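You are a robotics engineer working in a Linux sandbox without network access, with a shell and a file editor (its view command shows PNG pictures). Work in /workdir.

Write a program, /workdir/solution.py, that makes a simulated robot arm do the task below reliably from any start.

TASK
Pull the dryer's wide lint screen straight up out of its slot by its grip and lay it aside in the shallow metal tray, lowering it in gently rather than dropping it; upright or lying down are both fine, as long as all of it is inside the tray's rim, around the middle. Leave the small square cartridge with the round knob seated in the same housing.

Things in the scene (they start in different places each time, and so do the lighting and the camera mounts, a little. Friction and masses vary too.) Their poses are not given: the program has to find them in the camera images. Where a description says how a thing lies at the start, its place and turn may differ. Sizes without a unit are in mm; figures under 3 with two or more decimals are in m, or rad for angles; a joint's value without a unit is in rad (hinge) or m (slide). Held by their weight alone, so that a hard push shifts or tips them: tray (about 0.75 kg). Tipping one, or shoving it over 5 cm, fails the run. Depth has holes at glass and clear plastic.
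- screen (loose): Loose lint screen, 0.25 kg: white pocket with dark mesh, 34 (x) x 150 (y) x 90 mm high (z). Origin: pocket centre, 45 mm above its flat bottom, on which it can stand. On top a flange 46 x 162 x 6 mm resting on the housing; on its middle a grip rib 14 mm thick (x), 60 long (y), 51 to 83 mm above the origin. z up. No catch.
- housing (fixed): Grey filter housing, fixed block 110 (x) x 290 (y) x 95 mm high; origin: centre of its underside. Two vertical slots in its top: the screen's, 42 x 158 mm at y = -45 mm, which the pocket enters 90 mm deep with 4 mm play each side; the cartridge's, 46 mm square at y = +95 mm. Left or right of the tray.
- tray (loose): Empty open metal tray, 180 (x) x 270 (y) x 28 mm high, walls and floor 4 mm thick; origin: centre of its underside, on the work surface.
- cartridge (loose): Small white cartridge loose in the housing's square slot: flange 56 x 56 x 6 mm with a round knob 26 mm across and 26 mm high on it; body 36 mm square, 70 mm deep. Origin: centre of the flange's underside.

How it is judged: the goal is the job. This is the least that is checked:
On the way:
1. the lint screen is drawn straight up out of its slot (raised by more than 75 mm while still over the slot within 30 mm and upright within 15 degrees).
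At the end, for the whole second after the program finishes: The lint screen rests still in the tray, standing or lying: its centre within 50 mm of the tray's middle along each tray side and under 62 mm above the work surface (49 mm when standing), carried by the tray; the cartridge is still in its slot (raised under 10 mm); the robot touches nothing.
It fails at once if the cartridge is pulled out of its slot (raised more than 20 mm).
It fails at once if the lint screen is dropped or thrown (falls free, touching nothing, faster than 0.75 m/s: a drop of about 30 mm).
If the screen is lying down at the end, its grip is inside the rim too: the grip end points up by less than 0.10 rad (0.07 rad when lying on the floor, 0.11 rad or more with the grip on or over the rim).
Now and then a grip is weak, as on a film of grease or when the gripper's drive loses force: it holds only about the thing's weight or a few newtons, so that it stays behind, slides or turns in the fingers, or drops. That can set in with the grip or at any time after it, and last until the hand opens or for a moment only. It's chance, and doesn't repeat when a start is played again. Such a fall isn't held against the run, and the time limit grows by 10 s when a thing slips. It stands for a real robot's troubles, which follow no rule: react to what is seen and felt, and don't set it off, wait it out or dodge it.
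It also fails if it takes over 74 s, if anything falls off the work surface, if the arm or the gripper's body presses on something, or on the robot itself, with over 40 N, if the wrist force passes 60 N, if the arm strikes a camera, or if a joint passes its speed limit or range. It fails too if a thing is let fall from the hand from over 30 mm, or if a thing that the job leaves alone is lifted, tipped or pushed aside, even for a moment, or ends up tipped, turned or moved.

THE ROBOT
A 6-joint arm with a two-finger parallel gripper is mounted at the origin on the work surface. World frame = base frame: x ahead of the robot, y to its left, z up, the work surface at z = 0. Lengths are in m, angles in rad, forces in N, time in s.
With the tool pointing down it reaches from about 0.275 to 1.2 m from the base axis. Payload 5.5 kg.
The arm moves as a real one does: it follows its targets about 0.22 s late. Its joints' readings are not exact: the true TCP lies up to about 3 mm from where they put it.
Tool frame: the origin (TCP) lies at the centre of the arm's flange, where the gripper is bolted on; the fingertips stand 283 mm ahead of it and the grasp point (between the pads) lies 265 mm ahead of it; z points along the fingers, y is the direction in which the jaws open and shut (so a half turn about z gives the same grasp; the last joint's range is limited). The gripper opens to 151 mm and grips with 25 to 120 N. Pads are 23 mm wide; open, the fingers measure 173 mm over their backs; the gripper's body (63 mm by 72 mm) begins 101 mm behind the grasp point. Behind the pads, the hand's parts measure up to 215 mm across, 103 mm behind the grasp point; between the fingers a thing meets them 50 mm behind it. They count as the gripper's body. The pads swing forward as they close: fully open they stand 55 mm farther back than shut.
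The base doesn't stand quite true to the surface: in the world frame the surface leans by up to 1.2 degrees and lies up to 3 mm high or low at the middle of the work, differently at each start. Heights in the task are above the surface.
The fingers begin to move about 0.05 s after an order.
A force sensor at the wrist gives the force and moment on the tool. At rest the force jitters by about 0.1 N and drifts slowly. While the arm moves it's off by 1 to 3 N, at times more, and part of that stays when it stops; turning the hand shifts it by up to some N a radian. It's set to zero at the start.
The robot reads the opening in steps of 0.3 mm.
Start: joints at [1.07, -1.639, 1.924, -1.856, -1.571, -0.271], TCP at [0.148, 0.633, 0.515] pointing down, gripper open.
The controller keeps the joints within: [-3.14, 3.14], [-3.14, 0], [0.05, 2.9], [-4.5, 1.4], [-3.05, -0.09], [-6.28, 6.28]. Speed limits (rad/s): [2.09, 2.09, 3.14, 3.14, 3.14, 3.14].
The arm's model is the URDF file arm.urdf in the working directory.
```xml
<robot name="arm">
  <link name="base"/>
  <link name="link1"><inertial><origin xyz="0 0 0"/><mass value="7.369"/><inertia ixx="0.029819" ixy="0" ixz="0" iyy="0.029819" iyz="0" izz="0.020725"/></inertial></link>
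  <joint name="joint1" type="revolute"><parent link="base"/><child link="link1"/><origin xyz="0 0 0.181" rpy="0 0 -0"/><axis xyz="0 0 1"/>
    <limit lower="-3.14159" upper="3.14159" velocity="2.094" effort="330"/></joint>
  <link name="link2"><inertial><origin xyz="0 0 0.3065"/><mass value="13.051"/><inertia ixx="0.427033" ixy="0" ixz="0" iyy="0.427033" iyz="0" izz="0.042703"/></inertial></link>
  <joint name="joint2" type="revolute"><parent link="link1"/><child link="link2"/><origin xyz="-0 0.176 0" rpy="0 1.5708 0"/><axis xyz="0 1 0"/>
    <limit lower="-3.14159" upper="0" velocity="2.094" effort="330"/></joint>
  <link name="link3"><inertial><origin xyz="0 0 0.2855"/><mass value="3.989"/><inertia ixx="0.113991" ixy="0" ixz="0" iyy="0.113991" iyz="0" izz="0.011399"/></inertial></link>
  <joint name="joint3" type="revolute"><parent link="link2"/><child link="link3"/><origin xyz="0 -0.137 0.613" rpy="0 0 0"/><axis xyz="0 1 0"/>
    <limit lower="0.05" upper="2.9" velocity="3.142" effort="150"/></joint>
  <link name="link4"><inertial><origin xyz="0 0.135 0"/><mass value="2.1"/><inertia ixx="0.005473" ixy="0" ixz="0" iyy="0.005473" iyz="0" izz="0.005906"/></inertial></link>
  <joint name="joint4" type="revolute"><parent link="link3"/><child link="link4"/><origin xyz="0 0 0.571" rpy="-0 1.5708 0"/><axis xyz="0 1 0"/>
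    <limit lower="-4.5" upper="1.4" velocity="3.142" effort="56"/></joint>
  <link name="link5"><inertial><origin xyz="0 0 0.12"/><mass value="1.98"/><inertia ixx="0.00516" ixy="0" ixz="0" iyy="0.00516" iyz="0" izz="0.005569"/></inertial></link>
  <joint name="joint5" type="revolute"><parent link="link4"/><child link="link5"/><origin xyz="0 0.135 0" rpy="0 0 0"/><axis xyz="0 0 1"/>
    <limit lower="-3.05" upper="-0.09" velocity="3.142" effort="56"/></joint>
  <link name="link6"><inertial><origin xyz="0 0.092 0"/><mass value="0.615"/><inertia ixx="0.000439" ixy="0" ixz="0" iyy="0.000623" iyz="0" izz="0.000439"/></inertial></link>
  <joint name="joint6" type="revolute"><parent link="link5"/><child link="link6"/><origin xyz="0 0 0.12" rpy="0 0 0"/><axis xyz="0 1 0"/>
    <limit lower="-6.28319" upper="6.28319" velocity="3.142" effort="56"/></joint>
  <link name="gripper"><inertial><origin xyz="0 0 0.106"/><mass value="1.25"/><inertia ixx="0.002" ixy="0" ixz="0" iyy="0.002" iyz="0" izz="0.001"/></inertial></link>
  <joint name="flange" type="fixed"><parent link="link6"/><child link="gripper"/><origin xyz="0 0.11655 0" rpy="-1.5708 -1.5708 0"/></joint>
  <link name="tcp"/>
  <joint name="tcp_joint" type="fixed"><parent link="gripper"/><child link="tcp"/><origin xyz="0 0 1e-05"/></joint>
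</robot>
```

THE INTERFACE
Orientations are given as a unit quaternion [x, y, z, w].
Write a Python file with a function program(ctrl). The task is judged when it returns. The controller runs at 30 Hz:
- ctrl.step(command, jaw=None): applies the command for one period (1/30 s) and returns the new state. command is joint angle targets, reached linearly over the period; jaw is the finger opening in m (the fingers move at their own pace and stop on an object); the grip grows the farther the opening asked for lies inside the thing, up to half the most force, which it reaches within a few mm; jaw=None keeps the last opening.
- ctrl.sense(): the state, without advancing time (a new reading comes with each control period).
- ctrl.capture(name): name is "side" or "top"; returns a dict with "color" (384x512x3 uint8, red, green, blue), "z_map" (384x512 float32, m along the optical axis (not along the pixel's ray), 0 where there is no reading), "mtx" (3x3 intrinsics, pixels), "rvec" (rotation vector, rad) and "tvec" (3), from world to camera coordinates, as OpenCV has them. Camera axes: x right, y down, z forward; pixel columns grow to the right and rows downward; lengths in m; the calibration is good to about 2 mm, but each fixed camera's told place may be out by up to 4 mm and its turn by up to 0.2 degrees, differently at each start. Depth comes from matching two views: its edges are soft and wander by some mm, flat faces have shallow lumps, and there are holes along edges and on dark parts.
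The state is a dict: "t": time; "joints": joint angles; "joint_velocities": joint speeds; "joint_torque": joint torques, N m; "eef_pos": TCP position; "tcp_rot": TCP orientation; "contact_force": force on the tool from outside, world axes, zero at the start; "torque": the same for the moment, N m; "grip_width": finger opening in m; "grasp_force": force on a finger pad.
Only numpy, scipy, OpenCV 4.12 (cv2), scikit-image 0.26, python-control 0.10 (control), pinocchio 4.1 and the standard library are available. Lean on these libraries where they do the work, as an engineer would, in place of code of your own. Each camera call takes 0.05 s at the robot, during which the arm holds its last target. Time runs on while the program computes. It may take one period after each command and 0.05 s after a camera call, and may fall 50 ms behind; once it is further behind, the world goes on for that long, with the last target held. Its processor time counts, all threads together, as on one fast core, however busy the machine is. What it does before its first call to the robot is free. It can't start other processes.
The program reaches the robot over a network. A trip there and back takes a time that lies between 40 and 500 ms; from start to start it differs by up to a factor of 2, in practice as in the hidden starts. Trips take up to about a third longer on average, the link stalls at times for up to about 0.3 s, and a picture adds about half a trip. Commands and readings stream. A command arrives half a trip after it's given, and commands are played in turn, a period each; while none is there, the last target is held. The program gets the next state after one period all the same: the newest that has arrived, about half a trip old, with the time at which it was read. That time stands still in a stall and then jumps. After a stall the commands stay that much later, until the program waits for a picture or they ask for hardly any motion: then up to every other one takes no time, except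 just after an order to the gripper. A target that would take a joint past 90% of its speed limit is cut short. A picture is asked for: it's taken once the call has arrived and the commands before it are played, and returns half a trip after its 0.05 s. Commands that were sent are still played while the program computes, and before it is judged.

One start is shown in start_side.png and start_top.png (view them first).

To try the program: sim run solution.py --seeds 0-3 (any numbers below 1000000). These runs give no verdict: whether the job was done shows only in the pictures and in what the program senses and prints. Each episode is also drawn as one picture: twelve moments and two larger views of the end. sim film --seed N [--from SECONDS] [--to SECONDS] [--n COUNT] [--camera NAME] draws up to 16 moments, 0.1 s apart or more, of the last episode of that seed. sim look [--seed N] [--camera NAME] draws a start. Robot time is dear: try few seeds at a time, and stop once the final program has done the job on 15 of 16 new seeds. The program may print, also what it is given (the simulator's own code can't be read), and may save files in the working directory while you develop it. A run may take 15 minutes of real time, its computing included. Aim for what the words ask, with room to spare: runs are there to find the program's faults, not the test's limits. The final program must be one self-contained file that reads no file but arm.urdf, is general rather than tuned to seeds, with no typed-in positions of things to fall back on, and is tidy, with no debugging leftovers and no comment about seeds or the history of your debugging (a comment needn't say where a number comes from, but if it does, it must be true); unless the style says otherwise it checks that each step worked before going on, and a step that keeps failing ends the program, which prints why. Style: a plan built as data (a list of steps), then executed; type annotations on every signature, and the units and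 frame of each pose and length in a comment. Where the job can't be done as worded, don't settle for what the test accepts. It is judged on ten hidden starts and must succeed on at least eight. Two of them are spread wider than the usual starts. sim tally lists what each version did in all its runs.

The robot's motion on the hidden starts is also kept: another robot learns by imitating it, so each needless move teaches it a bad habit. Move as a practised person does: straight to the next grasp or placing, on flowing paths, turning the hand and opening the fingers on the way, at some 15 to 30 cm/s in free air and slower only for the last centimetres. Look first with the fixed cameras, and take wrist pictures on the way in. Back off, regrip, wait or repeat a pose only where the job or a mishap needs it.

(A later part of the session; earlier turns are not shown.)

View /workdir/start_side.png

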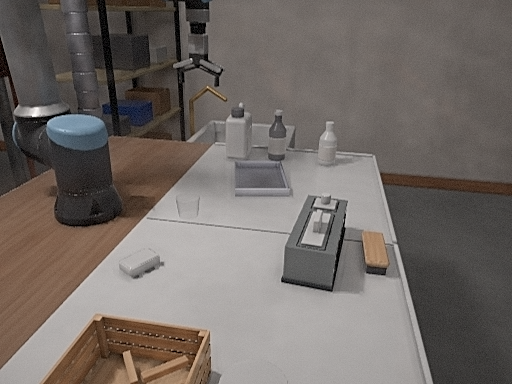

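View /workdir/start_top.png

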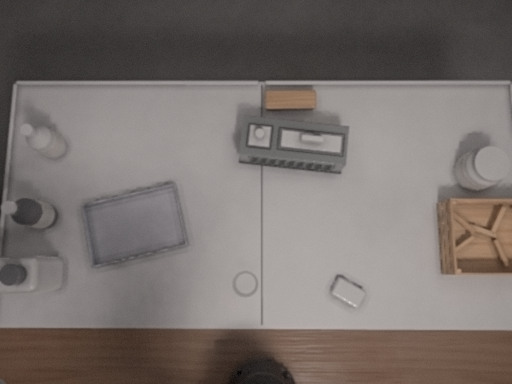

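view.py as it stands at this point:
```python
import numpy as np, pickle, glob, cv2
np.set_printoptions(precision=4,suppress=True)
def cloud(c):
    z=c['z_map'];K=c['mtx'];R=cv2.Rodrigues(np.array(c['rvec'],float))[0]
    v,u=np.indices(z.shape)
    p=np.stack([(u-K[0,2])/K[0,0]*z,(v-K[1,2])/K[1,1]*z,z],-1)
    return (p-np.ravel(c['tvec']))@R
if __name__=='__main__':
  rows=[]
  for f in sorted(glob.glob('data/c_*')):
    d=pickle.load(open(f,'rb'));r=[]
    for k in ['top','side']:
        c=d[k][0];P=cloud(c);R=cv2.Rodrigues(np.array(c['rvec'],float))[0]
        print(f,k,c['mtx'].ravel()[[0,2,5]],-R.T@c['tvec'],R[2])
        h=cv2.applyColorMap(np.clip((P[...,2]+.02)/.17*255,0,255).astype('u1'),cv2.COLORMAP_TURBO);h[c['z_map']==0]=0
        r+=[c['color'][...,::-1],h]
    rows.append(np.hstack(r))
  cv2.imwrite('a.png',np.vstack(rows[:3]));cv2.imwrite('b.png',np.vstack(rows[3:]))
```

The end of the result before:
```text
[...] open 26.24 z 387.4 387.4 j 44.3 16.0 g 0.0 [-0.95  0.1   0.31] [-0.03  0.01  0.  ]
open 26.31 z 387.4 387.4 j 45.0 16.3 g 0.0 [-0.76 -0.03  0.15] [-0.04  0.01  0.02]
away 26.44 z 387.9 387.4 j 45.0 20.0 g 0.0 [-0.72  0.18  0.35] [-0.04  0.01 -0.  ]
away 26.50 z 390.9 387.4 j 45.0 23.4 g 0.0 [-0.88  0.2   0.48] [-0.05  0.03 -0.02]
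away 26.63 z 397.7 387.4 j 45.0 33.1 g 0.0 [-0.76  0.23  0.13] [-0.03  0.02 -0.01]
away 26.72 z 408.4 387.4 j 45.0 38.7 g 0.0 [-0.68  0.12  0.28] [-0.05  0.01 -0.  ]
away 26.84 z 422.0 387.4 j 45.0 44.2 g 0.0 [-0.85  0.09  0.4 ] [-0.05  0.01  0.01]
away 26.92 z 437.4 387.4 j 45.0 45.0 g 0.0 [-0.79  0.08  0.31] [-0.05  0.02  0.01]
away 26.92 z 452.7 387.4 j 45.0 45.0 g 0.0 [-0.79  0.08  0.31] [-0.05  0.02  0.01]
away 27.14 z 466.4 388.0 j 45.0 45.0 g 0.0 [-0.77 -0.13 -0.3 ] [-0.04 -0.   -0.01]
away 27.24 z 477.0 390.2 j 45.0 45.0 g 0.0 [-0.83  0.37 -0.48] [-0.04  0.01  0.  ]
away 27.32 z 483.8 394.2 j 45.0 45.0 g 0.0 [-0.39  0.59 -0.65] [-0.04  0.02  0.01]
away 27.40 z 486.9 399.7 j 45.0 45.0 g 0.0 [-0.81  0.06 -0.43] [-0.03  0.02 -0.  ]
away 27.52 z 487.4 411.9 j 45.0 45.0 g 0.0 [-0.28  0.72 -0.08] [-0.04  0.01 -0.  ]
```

View /workdir/pics/film_7_0.png

```bash
cd /workdir; python3 - <<'E'
from view import *
_,pics,_=pickle.load(open('data/exp.pkl','rb'));rows=[]
for d in pics.values():
    r=[]
    for c in d.values():
        P=cloud(c);h=cv2.applyColorMap(np.clip((P[...,2]+.02)/.2*255,0,255).astype('u1'),cv2.COLORMAP_TURBO);h[c['z_map']==0]=0
        r+=[c['color'][...,::-1],h]
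    rows.append(np.hstack(r))
z=cv2.resize(pics['held']['side']['color'][130:330,130:386,::-1],None,fx=4,fy=4,interpolation=cv2.INTER_CUBIC);z2=cv2.resize(pics['end']['side']['color'][130:330,130:386,::-1],None,fx=4,fy=4,interpolation=cv2.INTER_CUBIC)
cv2.imwrite('a.png',np.vstack(rows+[np.hstack([z,z2])]))
E
```

View /workdir/a.png

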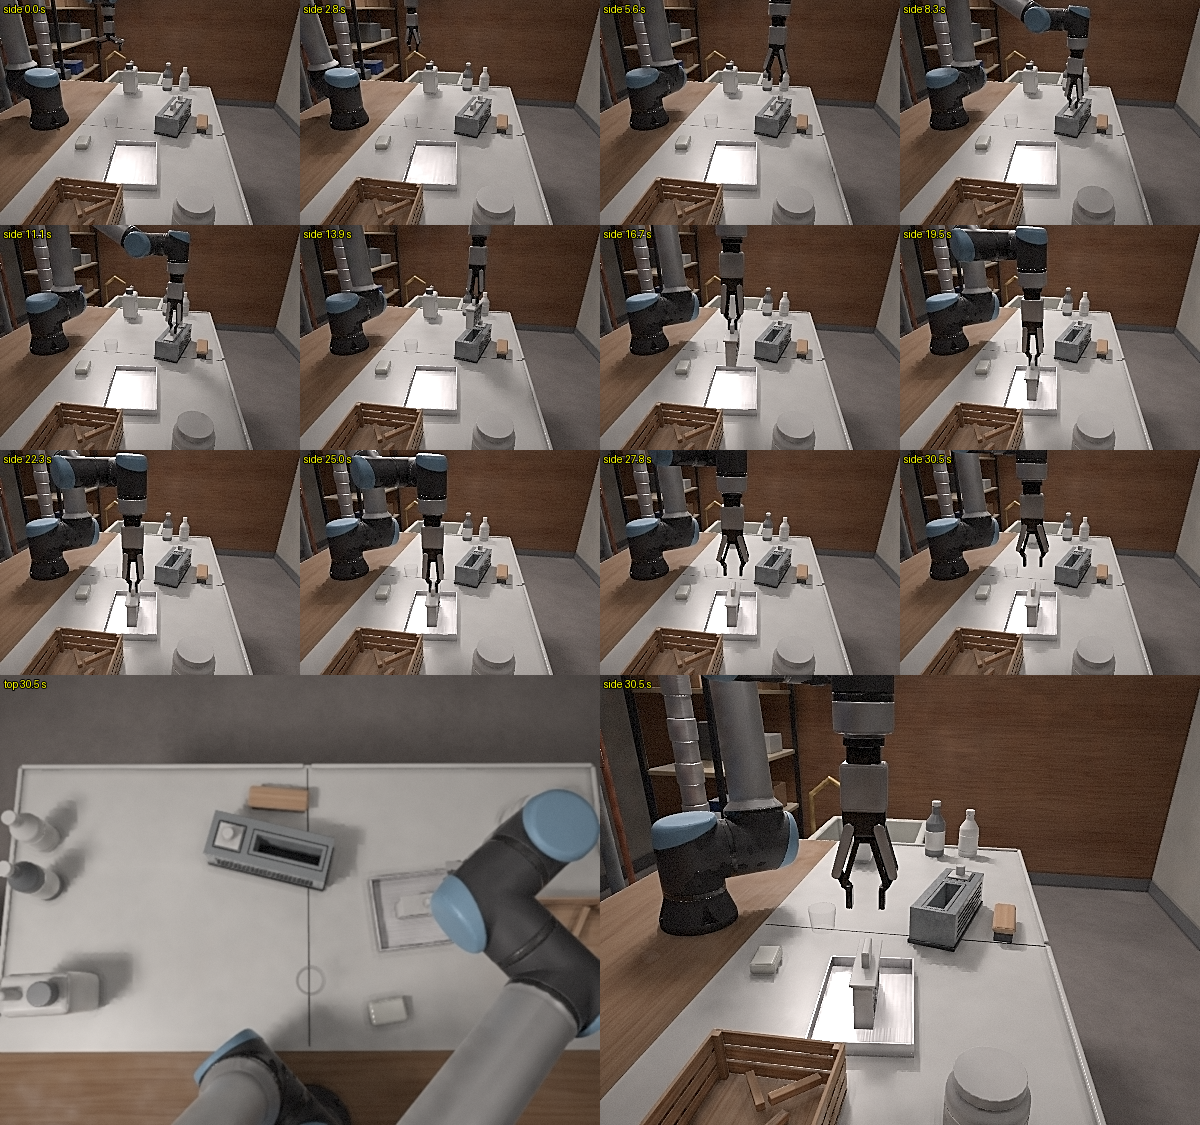

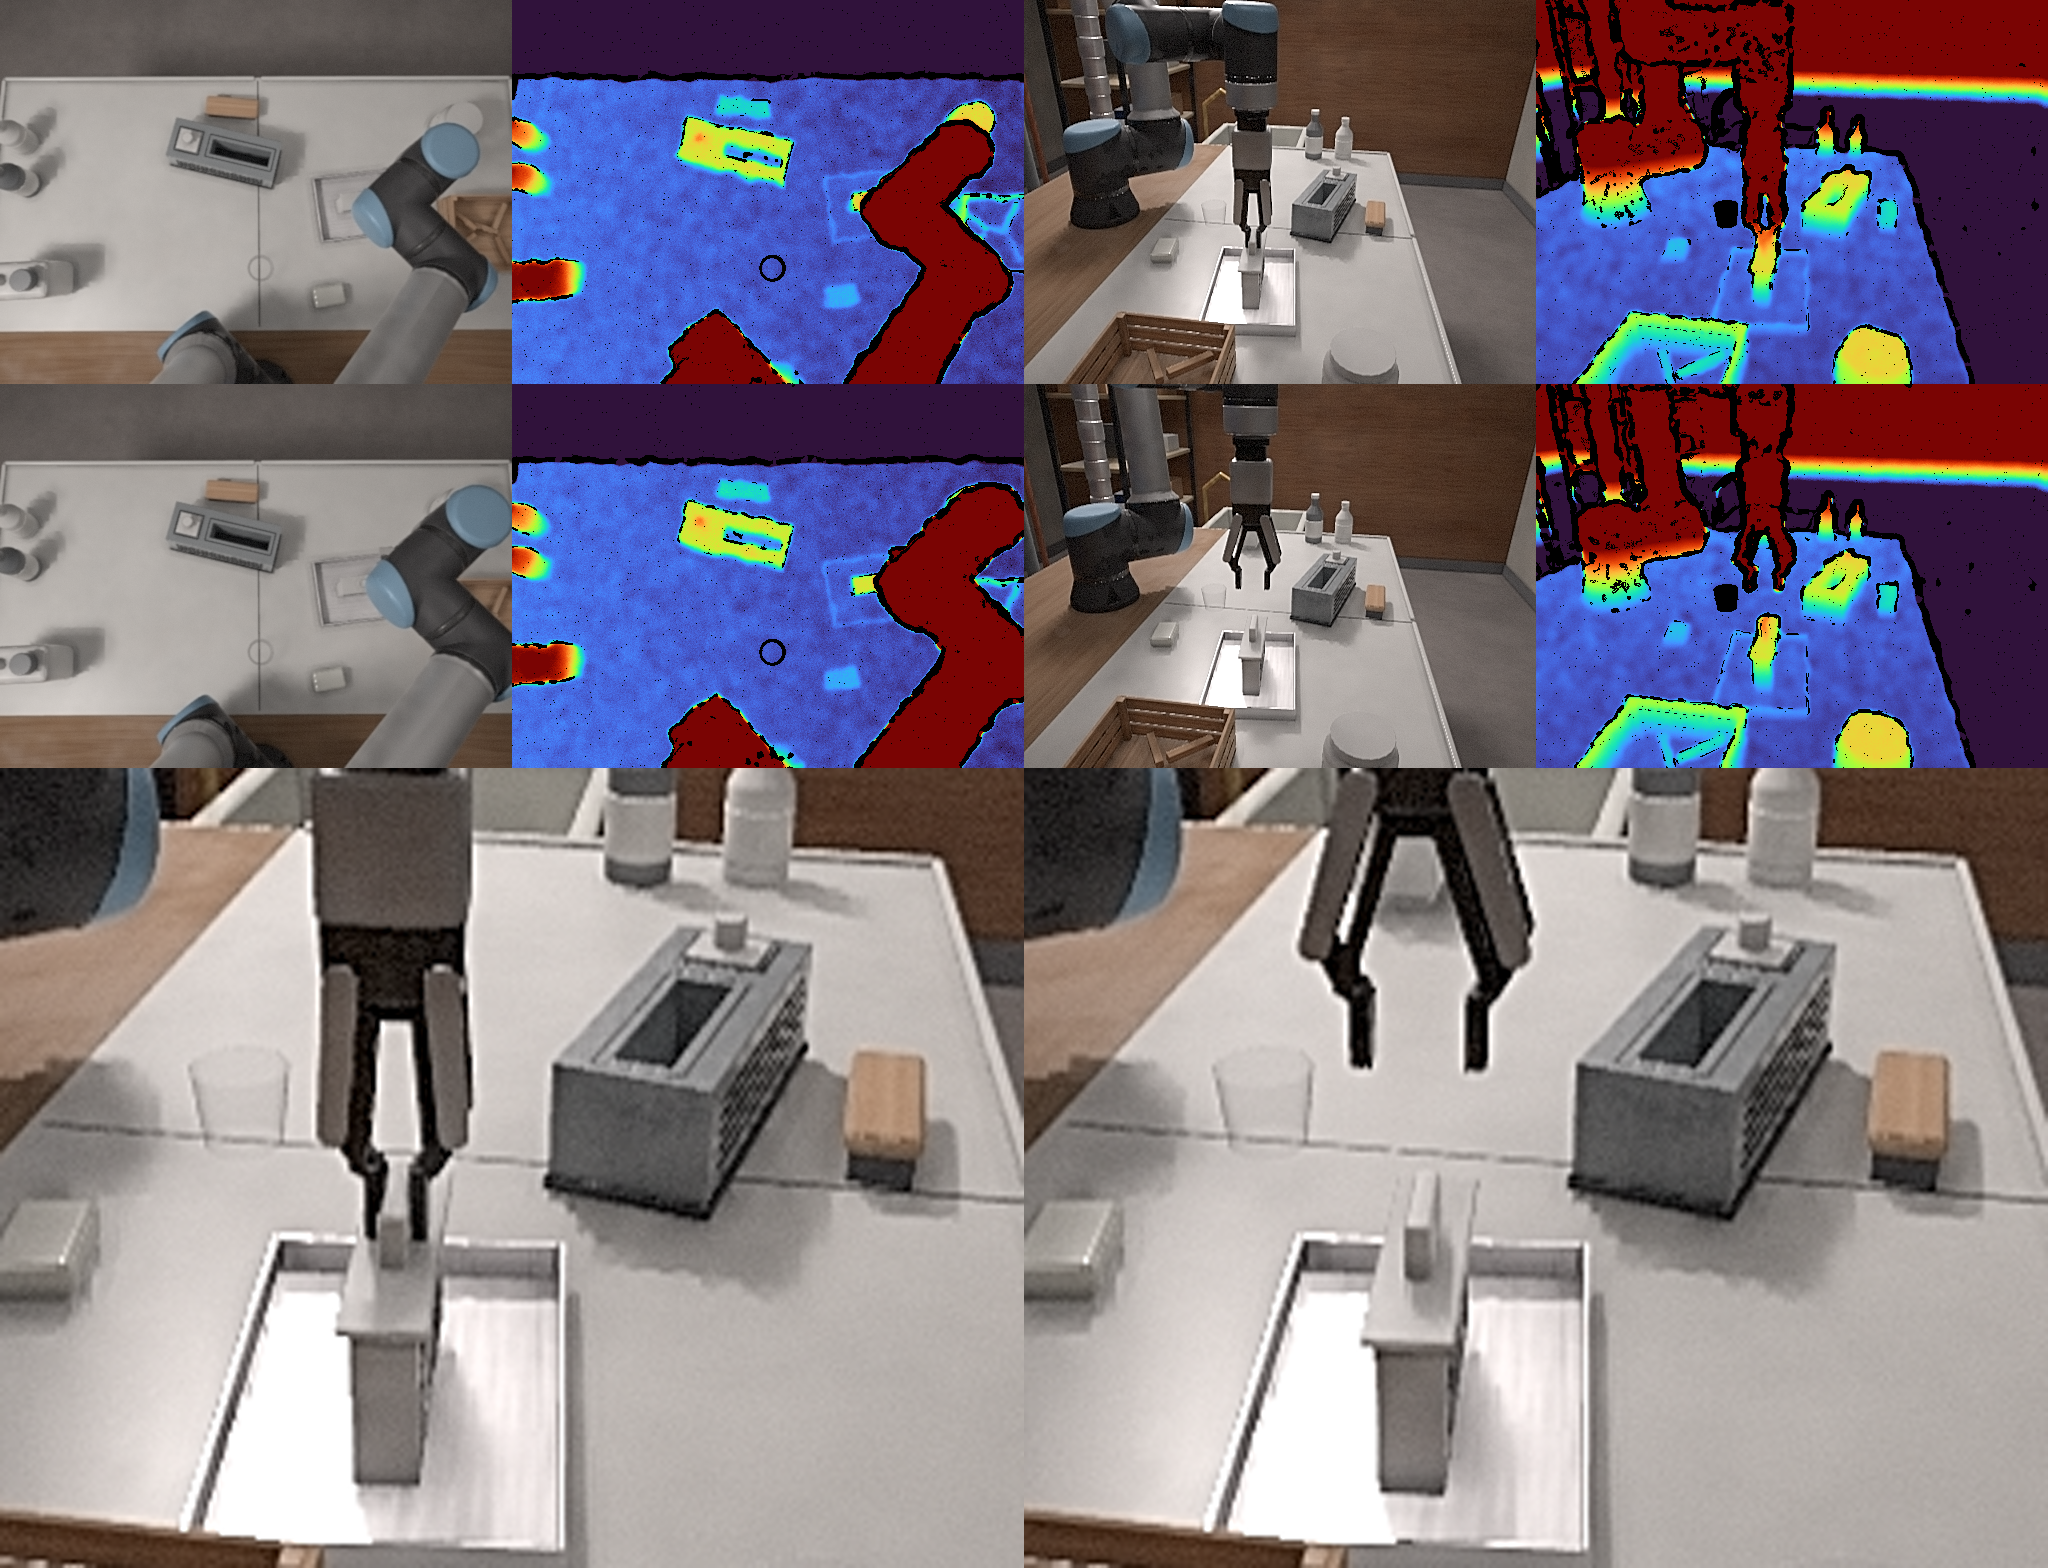

